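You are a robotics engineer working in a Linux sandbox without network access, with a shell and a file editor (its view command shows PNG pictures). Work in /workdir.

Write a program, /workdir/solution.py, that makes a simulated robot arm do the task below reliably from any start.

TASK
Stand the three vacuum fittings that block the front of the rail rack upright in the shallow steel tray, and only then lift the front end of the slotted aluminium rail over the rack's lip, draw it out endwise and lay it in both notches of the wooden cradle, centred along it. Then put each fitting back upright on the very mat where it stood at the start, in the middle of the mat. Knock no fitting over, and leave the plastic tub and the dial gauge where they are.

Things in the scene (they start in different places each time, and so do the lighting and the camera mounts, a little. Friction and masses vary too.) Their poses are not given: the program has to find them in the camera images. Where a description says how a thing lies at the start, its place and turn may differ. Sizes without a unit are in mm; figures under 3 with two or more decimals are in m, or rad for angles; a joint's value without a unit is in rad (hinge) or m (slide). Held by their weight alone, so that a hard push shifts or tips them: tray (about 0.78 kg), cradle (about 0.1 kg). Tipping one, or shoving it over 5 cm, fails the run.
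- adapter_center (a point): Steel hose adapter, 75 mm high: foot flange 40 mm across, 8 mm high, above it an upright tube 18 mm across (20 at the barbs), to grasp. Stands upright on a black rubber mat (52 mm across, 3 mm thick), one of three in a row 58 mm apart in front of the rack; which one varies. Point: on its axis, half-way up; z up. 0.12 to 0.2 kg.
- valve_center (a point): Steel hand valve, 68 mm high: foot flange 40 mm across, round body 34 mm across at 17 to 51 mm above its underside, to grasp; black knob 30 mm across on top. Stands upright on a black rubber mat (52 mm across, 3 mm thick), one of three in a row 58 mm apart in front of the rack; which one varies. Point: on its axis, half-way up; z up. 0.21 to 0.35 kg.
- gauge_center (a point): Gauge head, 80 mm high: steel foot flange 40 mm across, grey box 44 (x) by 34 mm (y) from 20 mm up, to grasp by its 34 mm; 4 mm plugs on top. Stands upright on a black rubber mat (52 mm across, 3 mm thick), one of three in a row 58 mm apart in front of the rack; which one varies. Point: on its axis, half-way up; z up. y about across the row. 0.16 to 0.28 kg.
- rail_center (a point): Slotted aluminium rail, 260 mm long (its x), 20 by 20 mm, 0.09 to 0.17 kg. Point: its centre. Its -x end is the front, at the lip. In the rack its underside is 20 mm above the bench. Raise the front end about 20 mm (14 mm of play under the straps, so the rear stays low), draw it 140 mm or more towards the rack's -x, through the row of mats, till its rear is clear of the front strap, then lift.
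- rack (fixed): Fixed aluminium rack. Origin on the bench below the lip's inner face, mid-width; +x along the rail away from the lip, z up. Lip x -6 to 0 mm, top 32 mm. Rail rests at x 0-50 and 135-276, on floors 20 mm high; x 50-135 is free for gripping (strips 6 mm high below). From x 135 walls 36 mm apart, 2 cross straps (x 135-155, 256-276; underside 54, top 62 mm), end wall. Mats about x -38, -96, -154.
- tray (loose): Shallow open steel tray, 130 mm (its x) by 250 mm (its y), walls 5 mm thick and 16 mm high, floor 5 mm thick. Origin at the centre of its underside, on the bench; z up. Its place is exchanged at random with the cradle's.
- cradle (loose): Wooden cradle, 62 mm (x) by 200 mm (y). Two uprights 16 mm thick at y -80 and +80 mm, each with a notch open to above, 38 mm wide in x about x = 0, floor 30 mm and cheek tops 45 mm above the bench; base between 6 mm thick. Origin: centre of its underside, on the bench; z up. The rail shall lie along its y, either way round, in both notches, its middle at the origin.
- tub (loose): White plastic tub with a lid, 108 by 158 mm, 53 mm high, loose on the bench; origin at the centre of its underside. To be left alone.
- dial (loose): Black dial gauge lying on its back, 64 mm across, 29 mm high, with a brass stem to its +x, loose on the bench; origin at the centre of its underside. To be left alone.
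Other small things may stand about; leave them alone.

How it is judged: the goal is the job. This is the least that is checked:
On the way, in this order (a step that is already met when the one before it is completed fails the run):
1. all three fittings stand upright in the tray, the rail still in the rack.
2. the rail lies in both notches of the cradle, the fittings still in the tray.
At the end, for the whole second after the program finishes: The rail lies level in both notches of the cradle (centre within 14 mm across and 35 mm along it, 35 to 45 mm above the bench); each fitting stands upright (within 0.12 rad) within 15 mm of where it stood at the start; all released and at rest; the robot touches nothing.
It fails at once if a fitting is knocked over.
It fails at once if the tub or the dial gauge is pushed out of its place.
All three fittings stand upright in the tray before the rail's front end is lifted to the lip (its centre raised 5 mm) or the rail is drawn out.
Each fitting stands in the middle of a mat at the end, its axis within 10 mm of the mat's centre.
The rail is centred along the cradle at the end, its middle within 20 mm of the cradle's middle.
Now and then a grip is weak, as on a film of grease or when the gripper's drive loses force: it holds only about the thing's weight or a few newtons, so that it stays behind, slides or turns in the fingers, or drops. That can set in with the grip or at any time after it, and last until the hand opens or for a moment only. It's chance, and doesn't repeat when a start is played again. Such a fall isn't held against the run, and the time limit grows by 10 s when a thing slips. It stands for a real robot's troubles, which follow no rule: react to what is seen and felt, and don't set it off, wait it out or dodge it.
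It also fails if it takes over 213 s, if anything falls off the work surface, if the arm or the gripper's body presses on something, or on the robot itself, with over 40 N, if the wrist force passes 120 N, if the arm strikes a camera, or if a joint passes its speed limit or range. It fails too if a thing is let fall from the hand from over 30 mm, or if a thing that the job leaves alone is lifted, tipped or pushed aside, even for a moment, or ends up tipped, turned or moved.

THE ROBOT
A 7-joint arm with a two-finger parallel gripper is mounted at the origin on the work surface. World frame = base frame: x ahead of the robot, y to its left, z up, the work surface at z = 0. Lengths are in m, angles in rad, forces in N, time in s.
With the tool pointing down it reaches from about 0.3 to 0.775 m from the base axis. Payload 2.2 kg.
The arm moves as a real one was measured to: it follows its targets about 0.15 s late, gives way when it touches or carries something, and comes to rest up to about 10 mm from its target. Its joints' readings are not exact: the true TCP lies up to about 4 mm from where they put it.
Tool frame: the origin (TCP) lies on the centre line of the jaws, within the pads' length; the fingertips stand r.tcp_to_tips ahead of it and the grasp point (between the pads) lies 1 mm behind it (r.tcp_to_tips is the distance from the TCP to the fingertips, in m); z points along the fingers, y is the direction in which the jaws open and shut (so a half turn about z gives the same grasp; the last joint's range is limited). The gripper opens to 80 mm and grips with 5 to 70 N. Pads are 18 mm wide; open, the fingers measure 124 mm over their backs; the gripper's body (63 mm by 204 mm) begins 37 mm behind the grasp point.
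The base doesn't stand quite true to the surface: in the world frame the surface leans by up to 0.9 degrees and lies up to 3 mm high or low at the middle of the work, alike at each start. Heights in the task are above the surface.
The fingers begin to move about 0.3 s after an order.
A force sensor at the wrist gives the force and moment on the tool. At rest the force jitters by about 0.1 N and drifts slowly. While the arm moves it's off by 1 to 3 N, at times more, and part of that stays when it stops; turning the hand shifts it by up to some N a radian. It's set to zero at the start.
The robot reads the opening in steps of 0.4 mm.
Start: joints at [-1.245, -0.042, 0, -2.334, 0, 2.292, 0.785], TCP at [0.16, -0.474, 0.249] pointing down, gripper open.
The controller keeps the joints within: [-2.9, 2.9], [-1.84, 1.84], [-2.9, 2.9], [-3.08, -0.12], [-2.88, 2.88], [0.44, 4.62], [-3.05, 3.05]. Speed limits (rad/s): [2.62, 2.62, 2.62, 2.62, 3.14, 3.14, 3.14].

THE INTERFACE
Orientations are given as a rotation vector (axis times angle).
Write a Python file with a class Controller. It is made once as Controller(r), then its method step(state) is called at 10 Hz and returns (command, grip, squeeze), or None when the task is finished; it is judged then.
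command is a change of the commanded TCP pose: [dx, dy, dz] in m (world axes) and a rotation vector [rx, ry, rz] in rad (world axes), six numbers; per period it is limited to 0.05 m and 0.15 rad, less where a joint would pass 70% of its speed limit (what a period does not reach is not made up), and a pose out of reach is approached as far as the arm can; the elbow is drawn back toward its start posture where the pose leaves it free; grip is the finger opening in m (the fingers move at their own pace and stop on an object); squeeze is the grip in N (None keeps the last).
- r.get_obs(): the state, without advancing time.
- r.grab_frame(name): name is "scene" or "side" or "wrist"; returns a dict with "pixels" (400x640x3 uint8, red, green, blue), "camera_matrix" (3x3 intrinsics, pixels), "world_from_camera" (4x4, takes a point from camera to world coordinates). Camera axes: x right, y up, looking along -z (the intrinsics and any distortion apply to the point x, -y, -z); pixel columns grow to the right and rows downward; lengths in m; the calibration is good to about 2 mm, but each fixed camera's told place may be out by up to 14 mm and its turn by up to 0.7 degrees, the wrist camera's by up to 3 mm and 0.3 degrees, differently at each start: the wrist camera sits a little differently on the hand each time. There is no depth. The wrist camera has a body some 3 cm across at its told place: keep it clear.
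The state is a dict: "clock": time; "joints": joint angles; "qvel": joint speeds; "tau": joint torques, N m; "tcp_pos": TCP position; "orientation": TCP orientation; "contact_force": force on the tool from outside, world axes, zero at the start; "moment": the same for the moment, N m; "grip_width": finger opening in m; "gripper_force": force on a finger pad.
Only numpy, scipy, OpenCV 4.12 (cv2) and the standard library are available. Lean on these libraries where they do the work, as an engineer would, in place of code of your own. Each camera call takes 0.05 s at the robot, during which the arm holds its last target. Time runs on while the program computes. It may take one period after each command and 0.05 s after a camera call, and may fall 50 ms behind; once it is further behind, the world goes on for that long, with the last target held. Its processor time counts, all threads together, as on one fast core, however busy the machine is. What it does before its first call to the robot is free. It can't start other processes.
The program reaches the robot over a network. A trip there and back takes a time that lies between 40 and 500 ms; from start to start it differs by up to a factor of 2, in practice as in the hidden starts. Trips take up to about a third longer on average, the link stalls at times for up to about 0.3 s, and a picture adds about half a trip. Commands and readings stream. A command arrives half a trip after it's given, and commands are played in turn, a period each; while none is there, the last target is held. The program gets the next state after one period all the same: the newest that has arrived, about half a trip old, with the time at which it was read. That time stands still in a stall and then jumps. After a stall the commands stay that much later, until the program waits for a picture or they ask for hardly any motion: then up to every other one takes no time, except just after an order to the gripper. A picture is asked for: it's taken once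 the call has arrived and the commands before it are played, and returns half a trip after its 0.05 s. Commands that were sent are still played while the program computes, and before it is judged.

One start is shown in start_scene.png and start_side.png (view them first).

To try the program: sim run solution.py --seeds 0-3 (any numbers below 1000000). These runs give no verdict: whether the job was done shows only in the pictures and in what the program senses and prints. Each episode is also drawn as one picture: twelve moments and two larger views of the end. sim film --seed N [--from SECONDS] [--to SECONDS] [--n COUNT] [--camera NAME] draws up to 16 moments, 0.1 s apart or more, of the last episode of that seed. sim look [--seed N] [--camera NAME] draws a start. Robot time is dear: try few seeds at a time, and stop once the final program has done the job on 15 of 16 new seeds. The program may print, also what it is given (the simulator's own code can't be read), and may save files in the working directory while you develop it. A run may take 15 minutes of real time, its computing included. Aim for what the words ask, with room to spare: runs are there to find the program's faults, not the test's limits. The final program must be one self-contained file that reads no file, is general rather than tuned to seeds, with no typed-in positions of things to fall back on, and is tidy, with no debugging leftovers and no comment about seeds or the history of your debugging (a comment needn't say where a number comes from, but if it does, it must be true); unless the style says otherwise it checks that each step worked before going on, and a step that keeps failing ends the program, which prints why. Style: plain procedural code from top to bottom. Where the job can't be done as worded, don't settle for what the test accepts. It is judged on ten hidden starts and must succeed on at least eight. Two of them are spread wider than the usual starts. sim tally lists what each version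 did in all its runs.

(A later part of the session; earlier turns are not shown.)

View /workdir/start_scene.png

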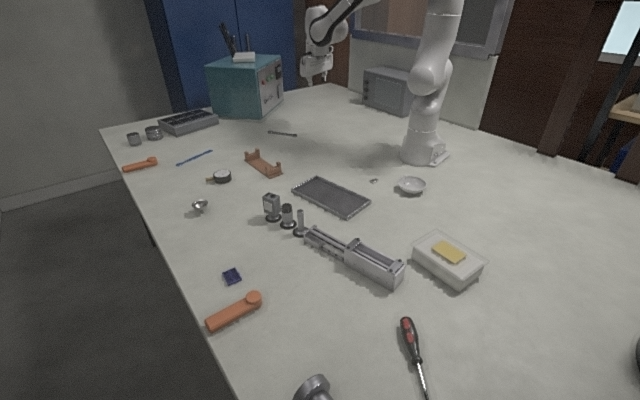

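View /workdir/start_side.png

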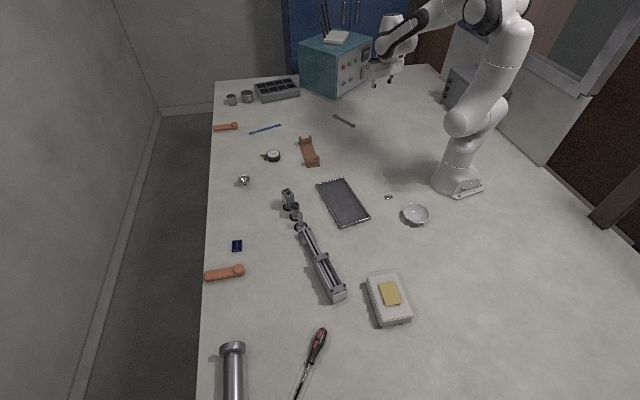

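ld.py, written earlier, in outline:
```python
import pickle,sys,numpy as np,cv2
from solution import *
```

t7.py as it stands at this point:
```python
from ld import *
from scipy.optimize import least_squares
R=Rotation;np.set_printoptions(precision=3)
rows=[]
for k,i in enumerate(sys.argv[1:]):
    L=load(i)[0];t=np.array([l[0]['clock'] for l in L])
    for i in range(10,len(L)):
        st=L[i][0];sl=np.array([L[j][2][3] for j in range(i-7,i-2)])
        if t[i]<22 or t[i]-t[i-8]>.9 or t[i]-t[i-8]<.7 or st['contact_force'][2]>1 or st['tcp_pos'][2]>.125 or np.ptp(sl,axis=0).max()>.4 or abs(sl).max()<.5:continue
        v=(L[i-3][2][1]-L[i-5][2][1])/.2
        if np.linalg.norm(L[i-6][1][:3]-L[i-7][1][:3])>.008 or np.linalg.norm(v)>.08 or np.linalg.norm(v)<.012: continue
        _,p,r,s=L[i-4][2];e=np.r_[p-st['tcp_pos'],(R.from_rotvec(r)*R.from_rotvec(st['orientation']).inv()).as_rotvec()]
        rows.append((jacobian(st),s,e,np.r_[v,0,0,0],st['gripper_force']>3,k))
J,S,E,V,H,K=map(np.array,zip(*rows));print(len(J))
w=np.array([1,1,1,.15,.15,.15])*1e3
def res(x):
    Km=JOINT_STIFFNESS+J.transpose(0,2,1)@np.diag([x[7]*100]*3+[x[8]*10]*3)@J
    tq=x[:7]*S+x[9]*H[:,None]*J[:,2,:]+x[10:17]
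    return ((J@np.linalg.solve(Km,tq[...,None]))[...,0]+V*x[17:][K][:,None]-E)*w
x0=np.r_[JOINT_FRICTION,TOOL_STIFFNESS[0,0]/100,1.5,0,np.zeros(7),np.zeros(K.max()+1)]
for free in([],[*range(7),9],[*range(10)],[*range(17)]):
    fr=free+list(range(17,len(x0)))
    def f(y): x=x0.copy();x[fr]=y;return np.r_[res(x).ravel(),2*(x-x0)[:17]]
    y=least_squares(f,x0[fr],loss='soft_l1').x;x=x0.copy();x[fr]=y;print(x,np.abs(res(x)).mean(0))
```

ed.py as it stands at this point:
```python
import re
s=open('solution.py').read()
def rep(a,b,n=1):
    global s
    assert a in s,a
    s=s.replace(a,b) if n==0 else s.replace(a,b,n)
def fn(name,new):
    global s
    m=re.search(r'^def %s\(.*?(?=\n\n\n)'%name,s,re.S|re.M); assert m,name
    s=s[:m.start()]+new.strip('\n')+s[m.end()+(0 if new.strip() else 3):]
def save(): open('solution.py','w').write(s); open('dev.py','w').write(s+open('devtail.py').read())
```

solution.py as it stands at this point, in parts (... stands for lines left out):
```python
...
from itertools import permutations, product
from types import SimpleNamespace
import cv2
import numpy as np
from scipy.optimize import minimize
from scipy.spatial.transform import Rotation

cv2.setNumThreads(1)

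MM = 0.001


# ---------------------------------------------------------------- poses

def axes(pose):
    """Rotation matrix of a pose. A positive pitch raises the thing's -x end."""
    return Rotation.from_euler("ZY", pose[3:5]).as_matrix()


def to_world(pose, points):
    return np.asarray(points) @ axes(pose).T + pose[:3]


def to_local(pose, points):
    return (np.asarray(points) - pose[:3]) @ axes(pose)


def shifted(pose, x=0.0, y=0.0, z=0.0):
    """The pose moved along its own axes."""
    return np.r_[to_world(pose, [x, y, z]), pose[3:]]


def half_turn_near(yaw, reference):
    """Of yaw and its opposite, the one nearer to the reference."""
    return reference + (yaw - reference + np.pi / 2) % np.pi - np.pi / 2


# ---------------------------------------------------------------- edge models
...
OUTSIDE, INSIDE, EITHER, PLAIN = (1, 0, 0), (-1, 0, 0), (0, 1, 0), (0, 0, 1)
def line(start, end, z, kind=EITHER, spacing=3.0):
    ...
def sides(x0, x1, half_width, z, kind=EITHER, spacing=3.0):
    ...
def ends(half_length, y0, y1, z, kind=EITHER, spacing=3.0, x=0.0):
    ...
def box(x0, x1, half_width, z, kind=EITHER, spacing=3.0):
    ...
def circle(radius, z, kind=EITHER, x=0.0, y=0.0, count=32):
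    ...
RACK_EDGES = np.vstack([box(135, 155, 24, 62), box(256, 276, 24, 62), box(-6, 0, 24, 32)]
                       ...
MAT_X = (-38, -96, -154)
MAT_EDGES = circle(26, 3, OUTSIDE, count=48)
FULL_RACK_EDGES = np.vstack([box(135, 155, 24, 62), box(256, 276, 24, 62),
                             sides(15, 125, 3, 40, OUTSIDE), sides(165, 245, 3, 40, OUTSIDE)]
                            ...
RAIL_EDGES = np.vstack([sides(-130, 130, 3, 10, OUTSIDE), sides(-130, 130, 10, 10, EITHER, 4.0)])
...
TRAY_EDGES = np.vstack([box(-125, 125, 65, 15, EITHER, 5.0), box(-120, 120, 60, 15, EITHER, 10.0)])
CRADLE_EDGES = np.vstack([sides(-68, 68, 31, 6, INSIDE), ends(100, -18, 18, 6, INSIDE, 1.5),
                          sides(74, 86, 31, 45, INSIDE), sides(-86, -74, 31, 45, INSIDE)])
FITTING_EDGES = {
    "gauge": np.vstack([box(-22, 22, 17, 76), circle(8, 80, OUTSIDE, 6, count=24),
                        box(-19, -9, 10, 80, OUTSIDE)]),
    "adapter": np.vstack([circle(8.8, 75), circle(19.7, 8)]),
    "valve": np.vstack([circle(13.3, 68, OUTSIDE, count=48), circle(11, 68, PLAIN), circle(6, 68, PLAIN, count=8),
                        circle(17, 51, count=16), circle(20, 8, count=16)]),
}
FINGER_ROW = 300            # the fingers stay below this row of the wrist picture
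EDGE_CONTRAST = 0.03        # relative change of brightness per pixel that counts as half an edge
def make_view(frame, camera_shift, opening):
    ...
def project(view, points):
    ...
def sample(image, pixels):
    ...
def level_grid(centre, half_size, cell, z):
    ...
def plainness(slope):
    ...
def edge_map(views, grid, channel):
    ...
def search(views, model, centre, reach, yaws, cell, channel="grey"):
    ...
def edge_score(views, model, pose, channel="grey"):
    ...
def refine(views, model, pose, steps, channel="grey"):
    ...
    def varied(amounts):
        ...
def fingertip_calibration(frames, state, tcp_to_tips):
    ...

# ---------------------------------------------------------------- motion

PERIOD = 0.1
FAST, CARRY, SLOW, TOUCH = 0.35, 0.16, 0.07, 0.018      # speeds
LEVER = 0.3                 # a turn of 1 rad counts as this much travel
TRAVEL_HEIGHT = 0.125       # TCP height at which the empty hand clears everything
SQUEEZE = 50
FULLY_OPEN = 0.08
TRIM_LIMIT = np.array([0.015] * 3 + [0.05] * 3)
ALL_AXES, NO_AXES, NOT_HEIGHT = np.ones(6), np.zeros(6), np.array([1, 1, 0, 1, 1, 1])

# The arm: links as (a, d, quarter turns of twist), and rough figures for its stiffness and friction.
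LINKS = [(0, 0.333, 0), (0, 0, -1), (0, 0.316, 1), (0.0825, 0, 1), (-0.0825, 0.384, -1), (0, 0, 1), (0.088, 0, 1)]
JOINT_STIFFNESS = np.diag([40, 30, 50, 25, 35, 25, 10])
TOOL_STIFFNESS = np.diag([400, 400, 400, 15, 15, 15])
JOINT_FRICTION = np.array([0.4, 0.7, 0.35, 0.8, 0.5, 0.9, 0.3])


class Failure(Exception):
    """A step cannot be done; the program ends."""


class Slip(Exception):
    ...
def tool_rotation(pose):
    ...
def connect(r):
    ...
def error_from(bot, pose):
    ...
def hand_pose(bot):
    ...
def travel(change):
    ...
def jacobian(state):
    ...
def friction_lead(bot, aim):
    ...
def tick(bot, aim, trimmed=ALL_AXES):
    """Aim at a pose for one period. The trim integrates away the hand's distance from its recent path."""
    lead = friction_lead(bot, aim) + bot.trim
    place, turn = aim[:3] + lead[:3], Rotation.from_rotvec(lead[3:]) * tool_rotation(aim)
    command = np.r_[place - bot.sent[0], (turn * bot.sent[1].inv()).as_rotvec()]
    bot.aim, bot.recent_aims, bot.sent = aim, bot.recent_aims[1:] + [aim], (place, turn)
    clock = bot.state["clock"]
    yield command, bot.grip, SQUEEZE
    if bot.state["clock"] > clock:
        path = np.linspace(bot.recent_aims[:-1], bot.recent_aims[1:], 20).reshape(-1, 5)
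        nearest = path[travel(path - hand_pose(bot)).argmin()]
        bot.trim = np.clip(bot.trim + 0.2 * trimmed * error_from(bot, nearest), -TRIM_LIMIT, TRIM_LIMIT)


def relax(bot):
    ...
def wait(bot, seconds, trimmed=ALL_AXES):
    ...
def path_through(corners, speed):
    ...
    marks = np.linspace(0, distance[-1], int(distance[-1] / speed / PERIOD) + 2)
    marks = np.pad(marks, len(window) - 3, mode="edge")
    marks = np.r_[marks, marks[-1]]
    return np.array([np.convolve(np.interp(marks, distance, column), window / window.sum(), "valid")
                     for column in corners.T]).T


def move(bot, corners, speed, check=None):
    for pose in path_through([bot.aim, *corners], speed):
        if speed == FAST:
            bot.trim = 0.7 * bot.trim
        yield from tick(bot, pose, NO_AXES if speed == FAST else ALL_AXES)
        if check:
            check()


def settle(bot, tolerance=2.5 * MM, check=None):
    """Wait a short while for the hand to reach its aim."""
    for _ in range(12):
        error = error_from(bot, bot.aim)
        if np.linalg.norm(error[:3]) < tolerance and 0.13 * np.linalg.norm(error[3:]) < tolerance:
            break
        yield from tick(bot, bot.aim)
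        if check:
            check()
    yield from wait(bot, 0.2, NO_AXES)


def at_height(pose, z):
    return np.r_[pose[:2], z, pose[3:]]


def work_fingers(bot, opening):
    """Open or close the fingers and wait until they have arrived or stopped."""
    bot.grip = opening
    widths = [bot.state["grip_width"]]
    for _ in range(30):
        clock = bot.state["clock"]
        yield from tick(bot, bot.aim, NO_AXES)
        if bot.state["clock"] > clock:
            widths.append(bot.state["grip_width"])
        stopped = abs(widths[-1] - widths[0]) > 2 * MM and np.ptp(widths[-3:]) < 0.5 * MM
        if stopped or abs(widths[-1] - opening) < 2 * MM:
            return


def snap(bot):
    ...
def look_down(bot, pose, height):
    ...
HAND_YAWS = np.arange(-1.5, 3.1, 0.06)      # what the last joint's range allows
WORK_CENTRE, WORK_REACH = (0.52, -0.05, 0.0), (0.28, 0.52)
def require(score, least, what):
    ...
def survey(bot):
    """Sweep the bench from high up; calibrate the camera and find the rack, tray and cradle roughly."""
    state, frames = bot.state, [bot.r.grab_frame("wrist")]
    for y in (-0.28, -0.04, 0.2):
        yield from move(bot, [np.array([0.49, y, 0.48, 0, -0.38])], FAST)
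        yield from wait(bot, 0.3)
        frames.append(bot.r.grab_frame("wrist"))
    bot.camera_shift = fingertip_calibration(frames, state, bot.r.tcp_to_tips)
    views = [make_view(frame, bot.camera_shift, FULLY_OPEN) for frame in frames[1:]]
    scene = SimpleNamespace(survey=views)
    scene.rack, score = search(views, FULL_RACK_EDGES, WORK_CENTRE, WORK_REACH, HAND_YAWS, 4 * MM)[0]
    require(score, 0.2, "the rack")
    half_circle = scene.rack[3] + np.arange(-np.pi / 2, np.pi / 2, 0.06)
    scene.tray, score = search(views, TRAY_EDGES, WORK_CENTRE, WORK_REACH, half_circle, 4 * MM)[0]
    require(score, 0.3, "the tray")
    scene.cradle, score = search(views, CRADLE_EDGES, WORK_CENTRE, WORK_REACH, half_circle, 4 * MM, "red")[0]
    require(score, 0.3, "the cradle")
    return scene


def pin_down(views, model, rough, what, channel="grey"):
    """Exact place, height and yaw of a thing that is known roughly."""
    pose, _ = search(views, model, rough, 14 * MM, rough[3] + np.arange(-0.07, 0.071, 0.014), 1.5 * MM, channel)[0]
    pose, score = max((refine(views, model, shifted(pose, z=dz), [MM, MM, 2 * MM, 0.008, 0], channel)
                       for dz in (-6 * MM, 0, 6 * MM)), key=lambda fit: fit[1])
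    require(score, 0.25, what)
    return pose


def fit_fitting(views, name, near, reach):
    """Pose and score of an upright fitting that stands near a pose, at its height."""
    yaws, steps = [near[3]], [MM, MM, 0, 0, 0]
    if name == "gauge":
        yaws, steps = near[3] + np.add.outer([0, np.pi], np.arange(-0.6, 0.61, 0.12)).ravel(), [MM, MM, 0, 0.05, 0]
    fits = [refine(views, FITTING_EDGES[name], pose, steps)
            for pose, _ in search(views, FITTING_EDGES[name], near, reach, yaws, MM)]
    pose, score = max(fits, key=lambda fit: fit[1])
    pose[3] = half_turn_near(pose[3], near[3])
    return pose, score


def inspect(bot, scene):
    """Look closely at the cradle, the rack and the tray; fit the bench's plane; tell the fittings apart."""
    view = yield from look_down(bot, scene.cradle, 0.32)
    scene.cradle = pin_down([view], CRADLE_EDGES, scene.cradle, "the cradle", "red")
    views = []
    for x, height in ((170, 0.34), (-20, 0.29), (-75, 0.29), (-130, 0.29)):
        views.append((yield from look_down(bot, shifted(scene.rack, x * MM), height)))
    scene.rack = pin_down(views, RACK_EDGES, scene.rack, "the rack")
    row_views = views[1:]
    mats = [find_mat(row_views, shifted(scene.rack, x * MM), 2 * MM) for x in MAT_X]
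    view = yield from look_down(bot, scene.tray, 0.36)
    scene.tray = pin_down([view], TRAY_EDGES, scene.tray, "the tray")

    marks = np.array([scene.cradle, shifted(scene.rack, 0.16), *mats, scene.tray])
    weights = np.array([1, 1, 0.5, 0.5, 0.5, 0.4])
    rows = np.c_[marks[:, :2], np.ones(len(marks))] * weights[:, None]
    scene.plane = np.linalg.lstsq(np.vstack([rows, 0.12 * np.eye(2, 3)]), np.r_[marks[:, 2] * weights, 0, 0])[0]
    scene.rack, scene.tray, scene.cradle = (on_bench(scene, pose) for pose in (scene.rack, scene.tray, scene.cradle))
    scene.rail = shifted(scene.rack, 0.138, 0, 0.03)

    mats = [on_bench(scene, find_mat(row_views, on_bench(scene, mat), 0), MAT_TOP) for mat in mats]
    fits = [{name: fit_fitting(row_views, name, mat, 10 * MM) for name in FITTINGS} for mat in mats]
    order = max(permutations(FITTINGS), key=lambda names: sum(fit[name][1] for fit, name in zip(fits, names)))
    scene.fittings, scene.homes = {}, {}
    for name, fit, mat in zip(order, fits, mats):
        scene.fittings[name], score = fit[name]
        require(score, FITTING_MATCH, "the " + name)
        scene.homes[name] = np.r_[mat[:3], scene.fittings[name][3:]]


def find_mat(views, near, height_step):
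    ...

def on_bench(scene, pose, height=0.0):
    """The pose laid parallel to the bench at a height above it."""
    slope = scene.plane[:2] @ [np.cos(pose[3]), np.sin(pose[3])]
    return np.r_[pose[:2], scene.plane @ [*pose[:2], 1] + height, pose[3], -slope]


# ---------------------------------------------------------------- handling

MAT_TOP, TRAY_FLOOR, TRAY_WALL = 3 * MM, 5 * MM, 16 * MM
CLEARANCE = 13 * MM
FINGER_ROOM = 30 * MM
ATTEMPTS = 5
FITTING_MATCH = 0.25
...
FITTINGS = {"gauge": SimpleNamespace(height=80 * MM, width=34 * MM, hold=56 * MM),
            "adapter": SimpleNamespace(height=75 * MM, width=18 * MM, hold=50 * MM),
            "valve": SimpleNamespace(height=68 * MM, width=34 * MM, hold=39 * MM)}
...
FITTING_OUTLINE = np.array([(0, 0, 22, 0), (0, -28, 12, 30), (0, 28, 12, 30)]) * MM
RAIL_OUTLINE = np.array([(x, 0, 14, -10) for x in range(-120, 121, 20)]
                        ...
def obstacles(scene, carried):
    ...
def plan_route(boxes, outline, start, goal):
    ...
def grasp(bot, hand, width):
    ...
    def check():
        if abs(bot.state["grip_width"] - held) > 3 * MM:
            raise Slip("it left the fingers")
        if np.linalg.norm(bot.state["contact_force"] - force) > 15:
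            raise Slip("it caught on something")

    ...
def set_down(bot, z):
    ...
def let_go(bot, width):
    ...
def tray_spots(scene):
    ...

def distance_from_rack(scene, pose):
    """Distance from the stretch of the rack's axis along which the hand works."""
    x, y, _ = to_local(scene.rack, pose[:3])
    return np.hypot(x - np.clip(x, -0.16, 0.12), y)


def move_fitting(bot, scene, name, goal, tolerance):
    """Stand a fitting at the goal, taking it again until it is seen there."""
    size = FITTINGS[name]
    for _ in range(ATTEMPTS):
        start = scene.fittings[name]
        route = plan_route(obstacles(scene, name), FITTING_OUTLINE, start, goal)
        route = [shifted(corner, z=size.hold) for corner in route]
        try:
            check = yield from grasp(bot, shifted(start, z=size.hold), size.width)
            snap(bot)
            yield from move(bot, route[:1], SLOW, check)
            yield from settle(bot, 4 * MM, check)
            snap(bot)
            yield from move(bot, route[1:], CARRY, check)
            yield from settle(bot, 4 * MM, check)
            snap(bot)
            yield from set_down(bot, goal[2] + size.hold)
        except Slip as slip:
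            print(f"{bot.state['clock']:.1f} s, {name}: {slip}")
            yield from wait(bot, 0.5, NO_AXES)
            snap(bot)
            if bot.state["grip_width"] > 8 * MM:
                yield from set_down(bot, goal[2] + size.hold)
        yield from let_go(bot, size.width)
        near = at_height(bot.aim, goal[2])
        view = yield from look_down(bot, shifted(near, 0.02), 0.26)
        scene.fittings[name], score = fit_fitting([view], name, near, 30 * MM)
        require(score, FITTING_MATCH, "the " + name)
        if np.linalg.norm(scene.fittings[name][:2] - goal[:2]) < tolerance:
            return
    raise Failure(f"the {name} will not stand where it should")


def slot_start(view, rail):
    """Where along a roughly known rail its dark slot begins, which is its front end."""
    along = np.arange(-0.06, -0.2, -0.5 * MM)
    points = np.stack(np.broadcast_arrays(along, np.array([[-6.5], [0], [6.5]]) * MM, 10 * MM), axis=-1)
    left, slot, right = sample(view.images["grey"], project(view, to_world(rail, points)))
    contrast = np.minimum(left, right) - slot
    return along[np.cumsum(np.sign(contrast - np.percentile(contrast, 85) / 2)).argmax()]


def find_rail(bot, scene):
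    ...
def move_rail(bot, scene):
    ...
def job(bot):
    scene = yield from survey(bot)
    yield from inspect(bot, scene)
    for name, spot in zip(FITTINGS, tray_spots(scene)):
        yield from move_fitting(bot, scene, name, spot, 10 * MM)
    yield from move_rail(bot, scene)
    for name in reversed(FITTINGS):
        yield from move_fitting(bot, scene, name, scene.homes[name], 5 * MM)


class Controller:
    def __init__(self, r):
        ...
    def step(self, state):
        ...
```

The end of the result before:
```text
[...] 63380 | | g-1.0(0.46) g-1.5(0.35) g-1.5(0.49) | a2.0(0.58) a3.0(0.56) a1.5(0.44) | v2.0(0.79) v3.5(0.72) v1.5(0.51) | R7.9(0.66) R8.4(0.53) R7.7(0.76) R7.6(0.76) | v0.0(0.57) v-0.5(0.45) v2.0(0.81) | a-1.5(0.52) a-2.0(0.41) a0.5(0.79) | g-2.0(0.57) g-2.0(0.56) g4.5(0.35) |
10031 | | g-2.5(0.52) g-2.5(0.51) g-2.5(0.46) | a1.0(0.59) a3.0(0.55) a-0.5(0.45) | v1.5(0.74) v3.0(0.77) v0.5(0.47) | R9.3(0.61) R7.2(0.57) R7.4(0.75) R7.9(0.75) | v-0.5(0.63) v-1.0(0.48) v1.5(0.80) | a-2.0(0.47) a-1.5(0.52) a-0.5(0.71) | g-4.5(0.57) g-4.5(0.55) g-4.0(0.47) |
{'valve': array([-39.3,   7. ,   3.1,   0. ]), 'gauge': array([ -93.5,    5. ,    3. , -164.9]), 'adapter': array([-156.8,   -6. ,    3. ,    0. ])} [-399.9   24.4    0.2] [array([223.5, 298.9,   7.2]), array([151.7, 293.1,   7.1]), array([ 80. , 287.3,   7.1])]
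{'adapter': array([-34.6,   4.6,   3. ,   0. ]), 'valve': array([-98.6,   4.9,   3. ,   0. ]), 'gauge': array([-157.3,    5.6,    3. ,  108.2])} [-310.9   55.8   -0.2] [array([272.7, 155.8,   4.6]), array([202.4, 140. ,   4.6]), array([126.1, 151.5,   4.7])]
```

```bash
cd /workdir; cat > t9.py <<'E'
from ld import *
for i in sys.argv[1:]:
    L,F,T,S,sh=load(i);st,f,_=F[0];hp=hand_pose(SimpleNamespace(state=st));M=np.eye(4);M[:3,:3]=axes(hp);M[:3,3]=hp[:3];mount=np.linalg.inv(M)@f['world_from_camera']
    out=[];last=None
    for st,f,n in F:
        if n=='move_fitting':
            v=make_view({**f,'world_from_camera':mount},sh,0)
            nm=next(s[0] for nn,t,s,*_ in T if nn=='fit_fitting' and t>st['clock'])
            c=int(project(v,np.zeros(3))[0]);g=cv2.Sobel(cv2.GaussianBlur(v.images['grey'],(0,0),2),-1,0,1)[:,c-24:c+24]
            if n!=last: ref=g[255:390];out.append('|'+nm[0])
            else:
                m=cv2.matchTemplate(g[190:],ref,cv2.TM_CCOEFF_NORMED)[:,0];out.append(f'{m.argmax()-65} {m[62:69].max():.2f}/{m[:53].max():.2f}')
        last=n
    print(i,' '.join(out))
E
python3 t9.py 44008 27110 17279 22133 86977 87074 63380 10031
sed -i 's/^for free in.*/x0[7:9]=2.5,0\nfor free in([*range(7),9],):/' t7.py; python3 t7.py 86977 87074 63380 10031
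```

```text
44008 |g 0 0.94/0.07 -1 0.89/0.03 |a 0 0.93/0.19 -1 0.84/0.33 |v 0 0.96/0.11 -1 0.83/0.13 |v 0 0.98/0.19 0 0.81/0.08 |v 0 0.99/0.13 0 0.97/0.14 |a 0 0.99/0.21 1 0.77/0.17 |g 0 0.99/0.34 0 0.94/0.31
27110 |g 0 0.99/0.45 0 0.95/0.66 |a 0 0.91/0.19 0 0.86/0.10 |v 0 0.96/0.17 0 0.88/0.13 |v 0 0.78/0.19 0 0.69/0.14 |a 0 0.98/0.11 0 0.94/0.22 |g 0 0.93/0.57 0 0.65/0.06
17279 |g 0 0.99/0.08 1 0.92/0.04 |a 0 0.96/0.42 0 0.84/0.36 |v 0 0.96/0.10 1 0.91/0.10 |v 0 0.99/0.13 -1 0.88/0.11 |a 0 0.94/0.34 -1 0.85/0.36 |g 0 0.95/0.05 -1 0.91/0.06
22133 |g 0 0.99/0.42 0 1.00/0.44 |a 0 0.95/0.22 0 0.87/0.21 |v 0 0.94/0.10 0 0.79/0.07 |v |v 0 0.99/0.09 -1 0.83/0.17 |a 0 0.97/0.30 0 0.91/0.19 |g |g |g
86977 |g 0 0.91/0.51 -1 0.84/0.21 |a 0 0.92/0.23 -1 0.86/0.15 |v 0 0.93/0.18 0 0.88/0.01 |v 0 0.98/0.03 0 0.81/0.14 |a 0 0.98/0.34 0 0.90/0.26 |a 0 0.96/0.21 0 0.95/0.21 |g 0 1.00/0.09 0 0.83/0.17
87074 |g 0 0.97/0.40 -1 0.98/0.46 |a 0 0.95/0.41 -1 0.90/0.43 |v 0 0.96/0.11 0 0.77/0.20
63380 |g 0 0.92/0.45 1 0.88/0.49 |a 0 0.95/0.32 0 0.93/0.24 |v 0 0.94/0.26 0 0.85/0.12 |v 0 0.99/0.08 0 0.89/0.32 |a 0 0.95/0.10 0 0.97/0.36 |g 0 0.44/0.13 -1 0.61/0.11
10031 |g 0 0.99/0.44 0 0.98/0.26 |a 0 0.94/0.21 0 0.79/0.14 |v 0 0.96/0.15 0 0.83/0.08 |v 0 0.98/0.15 0 0.90/0.22 |a 0 0.97/0.14 1 0.60/0.23 |g 0 0.88/0.12 -1 0.88/0.26
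353
[-0.029  0.757  0.027  0.951  0.933  0.899  0.27   2.5    0.     0.989  0.     0.     0.     0.     0.     0.     0.    -0.015 -0.013 -0.07  -0.054] [1.442 1.233 1.099 1.737 0.493 0.934]
```

```bash
cd /workdir; cat > tail.txt <<'E'
def standing_pose(scene, pose):
    """The pose of a fitting at this place: on the tray's floor, on a mat or on the bench."""
    if np.all(abs(to_local(scene.tray, pose[:3])[:2]) < [0.12, 0.06]):
        return on_bench(scene, pose, TRAY_FLOOR)
    on_mat = any(distance(pose, home) < 26 * MM for home in scene.homes.values())
    return on_bench(scene, pose, MAT_TOP if on_mat else 0.0)


def find_fitting(bot, scene, name, near):
    """Note where a fitting stands, looking again and wider if it is not seen at once."""
    others = [pose for other, pose in scene.fittings.items() if other != name]
    for x, y, height, reach in ((25, 0, 0.26, 25), (10, -25, 0.3, 70), (10, 25, 0.34, 110)):
        near = standing_pose(scene, near)
        view = yield from look_down(bot, shifted(near, x * MM, y * MM), height)
        pose, _ = fit_fitting([view], name, near, reach * MM)
        pose, score = fit_fitting([view], name, standing_pose(scene, pose), 5 * MM)
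        if score > 0.28 and all(distance(pose, other) > 30 * MM for other in others):
            scene.fittings[name] = pose
            return
    raise Failure(f"the {name} is not seen standing upright")


def slot_start(view, rail):
    """Where along a roughly known rail its dark slot begins, which is its front end."""
    along = np.arange(-0.04, -0.22, -0.5 * MM)
    points = np.stack(np.broadcast_arrays(along, np.array([[-6.5], [0], [6.5]]) * MM, 10 * MM), axis=-1)
    left, slot, right = sample(view.images["grey"], project(view, to_world(rail, points)))
    contrast = np.minimum(left, right) - slot
    return along[np.cumsum(np.sign(contrast - np.percentile(contrast, 85) / 2)).argmax()]


def under_strap(scene, rail):
    x, y, _ = to_local(scene.rack, shifted(rail, RAIL_HALF)[:3])
    return x > 0.12 and abs(y) < 0.025


def find_rail(bot, scene, reach, turn):
    """Note where the rail lies, within a reach and a turn of where it is thought to be. Gives the views."""
    views = [(yield from look_down(bot, shifted(scene.rail, 0.01, 0.025), 0.35))]
    yaws = scene.rail[3] + np.arange(-turn, turn + 0.01, 0.02)
    pose, _ = search(views, RAIL_EDGES, scene.rail, reach, yaws, 1.5 * MM)[0]
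    views.append((yield from look_down(bot, shifted(pose, -0.07, -0.025), 0.35)))
    fits = []
    for rise in np.arange(-4, 5) * 5 * MM:
        level, _ = search(views, RAIL_EDGES, shifted(pose, z=rise), 6 * MM, [pose[3]], 1.5 * MM)[0]
        fits.append(refine(views, RAIL_EDGES, level, [0, MM, 2 * MM, 0.008, 0.05]))
    pose, score = max(fits, key=lambda fit: fit[1])
    require(score, 0.4, "the rail")
    scene.rail = shifted(pose, slot_start(views[1], pose) + RAIL_HALF)
    rear = to_local(scene.rack, scene.rail[:3])[0] + RAIL_HALF
    if under_strap(scene, scene.rail) and rear > 0.14:
        # Its rear is on the rack's floor and its front on the floor or the lip, which fixes height and pitch.
        pitch = (LIP_TOP - RACK_FLOOR) / rear if rear < 2 * RAIL_HALF - 3 * MM else 0.0
        scene.rail = on_bench(scene, scene.rail, RACK_FLOOR + RAIL_WIDTH / 2 + pitch * RAIL_HALF) + [0, 0, 0, 0, pitch]
    return views


# ---------------------------------------------------------------- routes

CLEARANCE = 14 * MM

# Discs (x, y, radius, height of the underside) that cover a carried thing and the fingers on it.
FITTING_OUTLINE = np.array([(0, 0, 21, 0), (0, -28, 12, 30), (0, 28, 12, 30)]
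                           + [(x, y, 8, 20) for x in (-15, 15) for y in (-10, 10)]) * MM
RAIL_OUTLINE = np.array([(x, 0, 14, -10) for x in range(-120, 121, 20)]
                        + [(x, y, 14, -6) for x in (-30, 0, 30) for y in (-22, 22)]) * MM
# The same for the open hand about its TCP.
HAND_OUTLINE = np.array([(0, y, 34, 38) for y in range(-75, 76, 25)] + [(0, y, 12, -8) for y in (-36, 36)]) * MM


def obstacles(scene, carried):
    """Rounded boxes (pose, half length, half width, rounding, height) that a carried thing has to clear."""
    boxes = [(shifted(scene.rack, 0.022), 0.028, 0.024, 0, LIP_TOP),
             (shifted(scene.rack, 0.209), 0.074, 0.025, 0, 0.065),
             (scene.cradle, 0.1, 0.031, 0, 0.006)]
    for side in (-1, 1):
        boxes += [(shifted(scene.cradle, side * 0.08), 0.008, 0.031, 0, 0.045),
                  (shifted(scene.tray, side * 0.1225), 0.0025, 0.065, 0, TRAY_WALL),
                  (shifted(scene.tray, 0, side * 0.0625), 0.125, 0.0025, 0, TRAY_WALL)]
    if carried != "rail":
        boxes.append((scene.rail, RAIL_HALF, RAIL_WIDTH / 2, 0, RAIL_WIDTH / 2))
    for name, pose in scene.fittings.items():
        if name != carried:
            boxes += [(pose, 0, 0, 0.02, 0.012), (pose, *FITTINGS[name].body, FITTINGS[name].height)]
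    return boxes


def lowest_heights(boxes, outline, path, margin):
    """For each pose of a path, the height at which the outline would meet a box; -inf above free ground."""
    discs = path[:, :1] + 1j * path[:, 1:2] + np.exp(1j * path[:, 3:4]) * (outline[:, 0] + 1j * outline[:, 1])
    heights = np.full(discs.shape, -np.inf)
    for pose, half_length, half_width, rounding, height in boxes:
        local = (discs - complex(*pose[:2])) * np.exp(-1j * pose[3])
        gap = np.hypot(np.maximum(abs(local.real) - half_length, 0), np.maximum(abs(local.imag) - half_width, 0))
        close = gap < rounding + outline[:, 2] + np.reshape(margin, (-1, 1))
        heights = np.where(close, np.maximum(heights, pose[2] + height - outline[:, 3]), heights)
    return heights.max(axis=1)


def plan_route(boxes, outline, start, goal):
    """Corners of a level route for a carried thing: short, low, and above free ground where it can be."""
    sidesteps = [(0, 0)] + [(x, side * y) for side in (-1, 1)
                            for x, y in ((0, 0.07), (0, 0.12), (0.025, 0.07), (-0.025, 0.07), (-0.12, 0.02))]
    routes = []
    for out, back in product(sidesteps, repeat=2):
        corners = [start, shifted(start, *out), shifted(goal, *back), goal]
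        path = path_through(corners, CARRY)
        margin = np.clip(0.25 * np.minimum(travel(path - start), travel(path - goal)), 3 * MM, 18 * MM)
        heights = lowest_heights(boxes, outline, path, margin)
        z = max(start[2], goal[2], heights.max())
        radius = np.hypot(path[:, 0], path[:, 1])
        out_of_reach = max(radius.max() - 0.75, 0.32 - radius.min(), 0)
        cost = travel(np.diff(path, axis=0)) @ (1 + np.isfinite(heights[1:])) + 8 * z + 50 * out_of_reach
        routes.append((cost, [np.r_[corner[:2], z + CLEARANCE, corner[3], goal[4]] for corner in corners]))
    return min(routes, key=lambda route: route[0])[1]


def distance_from_rack(scene, pose):
    """Distance from the stretch of the rack's axis along which the hand works."""
    x, y, _ = to_local(scene.rack, pose[:3])
    return np.hypot(x - np.clip(x, -0.16, 0.12), y)


def tray_spots(scene):
    """Three places on the tray's floor, out of the way of the gripper's body at the rack, farthest first."""
    spots = []
    for x in (-0.072, 0, 0.072):
        choices = [shifted(scene.tray, x, y * MM, TRAY_FLOOR) for y in (0, -13, 13, -26, 26)]
        spots.append(max(choices, key=lambda spot: min(distance_from_rack(scene, spot), 0.14)))
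    return sorted(spots, key=lambda spot: -distance_from_rack(scene, spot))


# ---------------------------------------------------------------- handling
# A load describes a thing in the hand: its name, width and outline, and the TCP's offset in its frame.

FINGER_ROOM = 30 * MM
ATTEMPTS = 5


def hand_for(load, pose):
    return shifted(pose, *load.offset)


def load_pose(bot, load):
    return shifted(bot.aim, *-load.offset)


def grasp(bot, load, pose):
    """Come down on a thing, close on it, and note how the grip feels and looks."""
    hand = hand_for(load, pose)
    bot.grip = load.width + FINGER_ROOM
    yield from move(bot, [at_height(hand, TRAVEL_HEIGHT)], FAST)
    yield from wait(bot, 0.3)
    for aim in path_through([bot.aim, hand], SLOW):
        yield from tick(bot, aim)
        if bot.state["contact_force"][2] > 10:
            raise Slip("the hand came down on something")
    yield from settle(bot)
    relax(bot)
    load.free = bot.state
    yield from work_fingers(bot, 0.0)
    check_grip(bot, load)
    load.picture = snap(bot).images["grey"]


def check_grip(bot, load):
    state = bot.state
    if abs(state["grip_width"] - load.width) > 2.5 * MM:
        raise Slip("it is not between the fingers")
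    if state["gripper_force"] < 0.85 * SQUEEZE:
        raise Slip("the grip is weak")
    pushed = np.linalg.norm(state["contact_force"] - load.free["contact_force"]) > 15
    twisted = abs(state["moment"][2] - load.free["moment"][2]) > 0.2
    if pushed or twisted:
        raise Slip("it caught on something")


def check_picture(bot, load):
    """Compare the held thing with its picture at the grasp."""
    pictures = load.picture, snap(bot).images["grey"]
    middle = bot.tcp_column
    if load.name == "rail":
        # A rail that sags looks narrower at the top of the picture.
        before, now = (np.gradient(cv2.GaussianBlur(picture[:60], (0, 0), 1.5).mean(axis=0))[None]
                       for picture in pictures)
        now = cv2.resize(now[:, middle - 100:middle + 100], None, fx=8, fy=1)
        scales = np.arange(0.7, 1.2, 0.01)
        matches = [cv2.matchTemplate(now, cv2.resize(before[:, middle - 62:middle + 56], None, fx=8 * scale, fy=1),
                                     cv2.TM_CCOEFF_NORMED).max() for scale in scales]
        moved = scales[np.argmax(matches)] < 0.935
    else:
        before, now = (cv2.Sobel(cv2.GaussianBlur(picture, (0, 0), 2), -1, 0, 1)[:, middle - 24:middle + 24]
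                       for picture in pictures)
        matches = cv2.matchTemplate(now[190:], before[255:390], cv2.TM_CCOEFF_NORMED)
        moved = abs(190 + matches.argmax() - 255) > 8
    if moved or np.max(matches) < 0.3:
        raise Slip("it moved in the fingers")


def carry(bot, load, corners, speed):
    """Take the load through corners, feeling it all the way and stopping to look at it now and then."""
    path = path_through([bot.aim, *(hand_for(load, corner) for corner in corners)], speed)
    for leg in np.array_split(path, 1 + len(path) // 22):
        for aim in path_through([bot.aim, *leg], speed):
            yield from tick(bot, aim)
            check_grip(bot, load)
        yield from wait(bot, 0.2)
        check_picture(bot, load)
    yield from settle(bot, 4 * MM)


def set_down(bot, load, height):
    """Lower the load until it bears on something, at most a little below a height."""
    z = height + load.offset[2]
    forces = [bot.state["contact_force"][2]]
    while bot.state["tcp_pos"][2] > z - 4 * MM and bot.aim[2] > z - 20 * MM:
        near = bot.state["tcp_pos"][2] < z + 3 * MM
        speed = TOUCH if bot.aim[2] < z + 6 * MM else 2 * TOUCH
        yield from tick(bot, at_height(bot.aim, bot.aim[2] - speed * PERIOD), NO_AXES if near else NOT_HEIGHT)
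        if bot.state["contact_force"][2] > np.median(forces) + 4:
            break
        forces.append(bot.state["contact_force"][2])


def put_aside(bot, scene, load, route):
    """After a slip, set down what is still held: where it came from, or on the nearest free spot of its route."""
    yield from wait(bot, 0.3, NO_AXES)
    if load.picture is None or bot.state["grip_width"] < load.width / 2:
        return
    pose = load_pose(bot, load)
    if route is not None:
        path = path_through(route, SLOW)
        free = path[np.isinf(lowest_heights(obstacles(scene, load.name), load.outline, path, 5 * MM))]
        nearest = min(free, key=lambda spot: distance(spot, pose), default=pose)
        if 5 * MM < distance(nearest, pose) < 60 * MM:
            yield from move(bot, [at_height(hand_for(load, nearest), bot.aim[2])], SLOW)
            yield from wait(bot, 0.3, NO_AXES)
            pose = nearest
    if load.name != "rail":
        rest = standing_pose(scene, pose)
    else:
        x, y, _ = to_local(scene.rack, pose[:3])
        on_rack = x > -0.06 and abs(y) < 0.025
        rest = on_bench(scene, pose, RAIL_WIDTH / 2 + (RACK_FLOOR + 4 * MM if on_rack else 0))
    yield from set_down(bot, load, rest[2])


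def draw_out(bot, scene, load):
    """Raise the rail's front over the lip and draw it along its own axis until it is clear of the straps."""
    pitch, strap_x, height_at_strap = 0.068, 0.135, 0.040
    x, y, _ = to_local(scene.rack, scene.rail[:3])
    raised, drawn = (shifted(scene.rack, centre, np.clip(y, -2 * MM, 2 * MM),
                             height_at_strap + pitch * (strap_x - centre)) + [0, 0, 0, 0, pitch]
                     for centre in (x, -0.03))
    yield from carry(bot, load, [raised], 2 * TOUCH)
    yield from carry(bot, load, [drawn], SLOW)
    return drawn


def transfer(bot, scene, load, start, goal):
    """One try at moving a thing. Gives the pose at which the hand let go of it."""
    route = load.picture = None
    try:
        yield from grasp(bot, load, start)
        if load.name == "rail" and under_strap(scene, start):
            start = yield from draw_out(bot, scene, load)
        route = plan_route(obstacles(scene, load.name), load.outline, start, goal)
        yield from carry(bot, load, route[:1], SLOW)
        yield from carry(bot, load, route[1:], load.speed)
        yield from set_down(bot, load, goal[2])
    except Slip as slip:
        print(f"{bot.state['clock']:.1f} s, {load.name}: {slip}")
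        yield from put_aside(bot, scene, load, route)
    relax(bot)
    yield from work_fingers(bot, load.width + FINGER_ROOM)
    return load_pose(bot, load)


def move_fitting(bot, scene, name, goal, tolerance):
    """Stand a fitting at the goal, taking it again until it is seen there."""
    size = FITTINGS[name]
    load = SimpleNamespace(name=name, width=size.width, outline=FITTING_OUTLINE, speed=CARRY,
                           offset=np.array([0, 0, size.hold]))
    for _ in range(ATTEMPTS):
        left_at = yield from transfer(bot, scene, load, scene.fittings[name], goal)
        yield from find_fitting(bot, scene, name, left_at)
        if distance(scene.fittings[name], goal) < tolerance:
            return
    raise Failure(f"the {name} is still not in its place after {ATTEMPTS} tries")


def rail_hold(scene):
    """Where to take the rail: as near its middle as the things around it allow."""
    if under_strap(scene, scene.rail):
        return np.array([min(0, 0.11 - to_local(scene.rack, scene.rail[:3])[0]), 0, 3 * MM])
    offsets = np.array([(x, 0, 1) for x in (0, -20, 20, -40, 40, -60, 60)]) * MM
    hands = np.array([shifted(scene.rail, *offset) for offset in offsets])
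    room = hands[:, 2] - lowest_heights(obstacles(scene, "rail"), HAND_OUTLINE, hands, 3 * MM)
    return offsets[np.minimum(room, 3 * MM).argmax()]


def rail_is_seated(scene):
    notches = to_local(scene.cradle, to_world(scene.rail, [[-0.08, 0, 0], [0.08, 0, 0]]))
    centred = abs(notches[:, 0].mean()) < 12 * MM
    return centred and np.all(abs(notches[:, 1:] - [0, SEATED_HEIGHT]) < 11 * MM)


def move_rail(bot, scene):
    """Lay the rail in the cradle, taking it again until it is seen there."""
    yield from find_rail(bot, scene, 10 * MM, 0.06)
    for _ in range(ATTEMPTS):
        load = SimpleNamespace(name="rail", width=RAIL_WIDTH, outline=RAIL_OUTLINE, speed=0.1, offset=rail_hold(scene))
        scene.rail = yield from transfer(bot, scene, load, scene.rail, shifted(scene.cradle, z=SEATED_HEIGHT))
        views = yield from find_rail(bot, scene, 60 * MM, 0.4)
        if distance(scene.rail, scene.cradle) < 0.26:
            if distance(scene.rail, scene.cradle) > 0.04:
                views = [(yield from look_down(bot, scene.cradle, 0.35))]
            cradle = pin_down(views[:1], CRADLE_EDGES, scene.cradle, "the cradle", "red", 50 * MM, 0.5)
            scene.cradle = on_bench(scene, cradle)
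        if rail_is_seated(scene):
            return
    raise Failure(f"the rail is still not in the cradle after {ATTEMPTS} tries")


# ---------------------------------------------------------------- the job

def job(bot):
    scene = yield from survey(bot)
    yield from inspect(bot, scene)
    for name, spot in zip(FITTINGS, tray_spots(scene)):
        yield from move_fitting(bot, scene, name, spot, 12 * MM)
    yield from move_rail(bot, scene)
    for name in reversed(FITTINGS):
        yield from find_fitting(bot, scene, name, scene.fittings[name])
        yield from move_fitting(bot, scene, name, scene.homes[name], 6 * MM)
    print("Done.")


E
cat > e4.py <<'E'
from ed import *
import ed
a=ed.s
ed.s=a[:a.index("# ---------------------------------------------------------------- handling")]+open('tail.txt').read()+a[a.index("class Controller"):]
rep("MM = 0.001\n",'''MM = 0.001
MAT_TOP, TRAY_FLOOR, TRAY_WALL = 3 * MM, 5 * MM, 16 * MM
RACK_FLOOR, LIP_TOP = 20 * MM, 32 * MM
RAIL_HALF, RAIL_WIDTH = 130 * MM, 20 * MM
SEATED_HEIGHT = 40 * MM     # of the rail's centre in the cradle

# Tallest first: in this order the gripper's body never comes down beside a taller neighbour in the row.
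# hold is the height of the grasp; body is (half length, half width, rounding) as seen from above.
FITTINGS = {"gauge": SimpleNamespace(height=0.080, width=0.034, hold=0.060, body=(0.022, 0.017, 0)),
            "adapter": SimpleNamespace(height=0.075, width=0.018, hold=0.052, body=(0, 0, 0.010)),
            "valve": SimpleNamespace(height=0.068, width=0.034, hold=0.041, body=(0, 0, 0.017))}
''')
rep('require(score, FITTING_MATCH,','require(score, 0.22,')
rep("def half_turn_near",'''def at_height(pose, z):
    return np.r_[pose[:2], z, pose[3:]]


def distance(pose, other):
    return np.linalg.norm(pose[:2] - other[:2])


def half_turn_near''')
rep('''def at_height(pose, z):
    return np.r_[pose[:2], z, pose[3:]]


def work_f''','def work_f')
rep("np.diag([400, 400, 400, 15, 15, 15])","np.diag([270, 270, 270, 2, 2, 2])")
rep("[0.4, 0.7, 0.35, 0.8, 0.5, 0.9, 0.3]","[0.15, 0.75, 0.15, 0.93, 0.65, 0.9, 0.24]")
rep("SQUEEZE = 50","SQUEEZE = 60")
rep("def move(bot, corners, speed, check=None):","def move(bot, corners, speed):")
rep("        if check:\n            check()\n","",0)
rep("tolerance=2.5 * MM, check=None","tolerance=2.5 * MM")
rep("for _ in range(12):","for _ in range(9):")
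rep('''    place, turn = aim[:3] + lead[:3], Rotation.from_rotvec(lead[3:]) * tool_rotation(aim)
    command = np.r_[place - bot.sent[0], (turn * bot.sent[1].inv()).as_rotvec()]
    bot.aim, bot.recent_aims, bot.sent = aim, bot.recent_aims[1:] + [aim], (place, turn)
''','''    place, turn = bot.sent
    command = np.r_[aim[:3] + lead[:3] - place,
                    (Rotation.from_rotvec(lead[3:]) * tool_rotation(aim) * turn.inv()).as_rotvec()]
    command /= max(1, np.linalg.norm(command[:3]) / 0.04, np.linalg.norm(command[3:]) / 0.13)
    bot.sent = place + command[:3], Rotation.from_rotvec(command[3:]) * turn
    bot.aim, bot.recent_aims = aim, bot.recent_aims[1:] + [aim]
''')
rep('''what, channel="grey"):''','''what, channel="grey", reach=14 * MM, turn=0.07):''')
rep("rough, 14 * MM, rough[3] + np.arange(-0.07, 0.071, 0.014)","rough, reach, rough[3] + np.arange(-turn, turn + 0.01, 0.014)")
rep('''    scene = SimpleNamespace(survey=views)''','''    bot.tcp_column = int(project(make_view(frames[0], bot.camera_shift, FULLY_OPEN), state["tcp_pos"])[0])
    scene = SimpleNamespace()''')
save()
E
python3 e4.py
cat > t9.py <<'E'
from ld import *
import solution,inspect as I,time
exec(I.getsource(check_picture).replace("    if moved or","    print(f'{scales[np.argmax(matches)]:.2f}({max(matches):.2f})',end=' ');return\n    if moved or"))
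for i in sys.argv[1:]:
    L,F,T,S,sh=load(i);st,f,_=F[0];bot=SimpleNamespace(tcp_column=int(project(make_view(f,sh,0),st['tcp_pos'])[0]));ld=None;print(i,end=' ')
    for st,f,n in F:
        if n=='move_rail':
            v=make_view(f,sh,0);snap=lambda b:v
            if ld is None: ld=SimpleNamespace(name='rail',picture=v.images['grey'])
            else: check_picture(bot,ld)
    sc=SimpleNamespace(**next(x for x in S if x and 'fittings' in x and 'rail' in x));out=[];t=time.time()
    def pl(n,o,a,b):
        r=np.array(plan_route(obstacles(sc,n),o,a,b));out.append((round(r[0][2]*1e3),round(1e3*travel(np.diff(r,axis=0)).sum())))
    for n,sp in zip(FITTINGS,tray_spots(sc)): pl(n,FITTING_OUTLINE,sc.fittings[n],sp);sc.fittings[n]=sp
    sc.rail=shifted(sc.cradle,z=.04);pl('rail',RAIL_OUTLINE,shifted(sc.rack,-.03,0,.051),sc.rail)
    for n in reversed(FITTINGS): pl(n,FITTING_OUTLINE,sc.fittings[n],sc.homes[n]);sc.fittings[n]=sc.homes[n]
    print(out,round(time.time()-t,1))
E
python3 t9.py 44008 27110 17279 22133 86977 87074 63380 10031
```

```text
44008 1.00(0.99) 1.00(0.99) 1.02(0.92) [(24, 366), (24, 362), (24, 182), (70, 292), (24, 185), (24, 364), (24, 367)] 0.4
27110 1.00(0.98) 1.00(0.97) 0.99(0.91) [(29, 381), (29, 210), (29, 179), (65, 430), (29, 180), (29, 211), (29, 381)] 0.4
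17279 1.00(0.99) 1.00(0.98) 1.03(0.85) [(29, 329), (29, 295), (28, 318), (65, 516), (28, 318), (29, 303), (29, 329)] 0.4
22133 0.98(1.00) 0.87(0.94) 0.71(0.90) [(30, 168), (30, 228), (30, 162), (65, 579), (30, 162), (30, 228), (30, 170)] 0.4
86977 0.99(1.00) 0.99(0.97) 1.00(0.97) [(28, 400), (28, 386), (28, 178), (72, 258), (28, 178), (28, 386), (28, 398)] 0.4
87074 0.90(0.99) [(27, 530), (27, 430), (27, 175), (73, 163), (27, 177), (27, 430), (25, 668)] 0.4
63380 1.00(0.99) 1.00(0.98) 1.00(0.95) [(30, 496), (30, 352), (30, 298), (66, 286), (30, 297), (30, 354), (40, 495)] 0.4
10031 1.01(0.97) 1.00(0.97) 1.00(0.97) [(33, 530), (33, 456), (33, 313), (64, 540), (33, 313), (33, 467), (33, 531)] 0.4
```

```bash
cd /workdir; cat > sm.py <<'E'
from ld import *
for i in sys.argv[1:]:
    L,F,T,S,sh=load(i);sc=SimpleNamespace(**S[-1])
    print(i,'end',round(L[-1][0]['clock']),'mat err',{k:round(distance(v,sc.homes[k])*1e3) for k,v in sc.fittings.items()},'rail',to_local(sc.cradle,sc.rail[:3])*1e3,((sc.rail-sc.cradle)[3:]*1e3).round(),'grasps',sum(n=='grasp' for _,_,n in F),'looks',sum(n=='look_down' for _,_,n in F),'plane',sc.plane*1e3)
    ff=[(s[0][0],round(100*o[1])) for n,t,s,e,m,o in T if n=='fit_fitting' and t>27][1::2];print('   ',' '.join(a+str(b) for a,b in ff),'| touch exy',[round(distance(L[k][0]['tcp_pos'],L[k][1])*1e3) for k in range(len(L)-1) if 'set_down' in L[k][3] and 'set_down' not in L[k+1][3]],'maxF grasp',round(max(l[0]['contact_force'][2] for l in L if 'grasp' in l[3])))
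E
cat > go.sh <<'E'
sim run ${2:-dev.py} --seeds $1 > out.txt; sed 's/peaks.*limit)://' out.txt | grep -v "printed"; python3 sm.py $(awk '$1=="id"{print $2}' out.txt)
E
bash go.sh 8-12
```

```text
seed 8: ran (134.32 s, 4.93 s of it while the program computed)
   {'wrist_N': 10.22, 'joint_speed': 0.61}
    id 2132
    Done.
seed 9: stopped at 143.91 s: the arm or the gripper's body pressed on something with over 40 N (gripper body/arm wrist3 on gauge_c2) (143.91 s, 4.88 s of it while the program computed)
   {'wrist_N': 49.21, 'joint_speed': 0.65}
    id 31772
seed 10: ran (148.48 s, 5.03 s of it while the program computed)
   {'wrist_N': 9.71, 'joint_speed': 0.53}
    id 49090
    Done.
seed 11: ran (127.12 s, 4.77 s of it while the program computed)
   {'wrist_N': 9.92, 'joint_speed': 0.71}
    id 88105
    96.6 s, valve: it is not between the fingers
    104.5 s, valve: it is not between the fingers
    112.6 s, valve: it is not between the fingers
    120.3 s, valve: it is not between the fingers
    Giving up: the valve is not seen standing upright
seed 12: ran (166.8 s, 6.82 s of it while the program computed)
   {'wrist_N': 9.38, 'joint_speed': 0.47}
    id 93807
    72.4 s, rail: the grip is weak
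    87.7 s, rail: the grip is weak
    Done.
seed 8 drawn, picture: /workdir/pics/film_24_8.png
seed 9 drawn, picture: /workdir/pics/film_24_9.png
seed 10 drawn, picture: /workdir/pics/film_24_10.png
seed 11 drawn, picture: /workdir/pics/film_24_11.png
seed 12 drawn, picture: /workdir/pics/film_24_12.png
5 run
2132 end 133 mat err {'adapter': 2, 'valve': 2, 'gauge': 2} rail [ 0.9 -1.7 39.3] [ 4. 17.] grasps 7 looks 19 plane [ 2.3  8.1 -2.4]
    g54 a35 v39 v38 v40 a34 a59 g55 g53 | touch exy [2, 1, 2, 1, 2, 1, 1] maxF grasp 6
31772 end 144 mat err {'adapter': 5, 'gauge': 507, 'valve': 4} rail [ 2.  -2.3 43. ] [ 1. -2.] grasps 6 looks 18 plane [1.  6.4 0.2]
    g39 a33 v42 v43 v36 a32 a42 g40 | touch exy [3, 3, 2, 2, 4, 4] maxF grasp 6
49090 end 147 mat err {'gauge': 4, 'valve': 2, 'adapter': 2} rail [-2.  -3.  42.6] [7. 7.] grasps 7 looks 19 plane [-1.2 12.7  0.7]
    g45 a36 v38 v40 v42 a33 a58 g42 g49 | touch exy [2, 1, 2, 4, 3, 2, 4] maxF grasp 5
88105 end 126 mat err {'valve': 253, 'adapter': 344, 'gauge': 471} rail [ 3.3  0.6 41.1] [ 8. 59.] grasps 4 looks 20 plane [-3.2  9.4  0.8]
    g58 a35 v38 v36 v38 v32 v38 v36 v38 v40 | touch exy [1, 1, 2, 2] maxF grasp 4
93807 end 165 mat err {'adapter': 4, 'valve': 2, 'gauge': 3} rail [ 2.6 -1.8 42.7] [ 1. 15.] grasps 9 looks 25 plane [ 1.2  4.7 -1.2]
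    g42 a51 v40 v29 v42 a47 a59 g44 g47 | touch exy [1, 1, 6, 1, 2, 2, 2, 4, 3] maxF grasp 6
```

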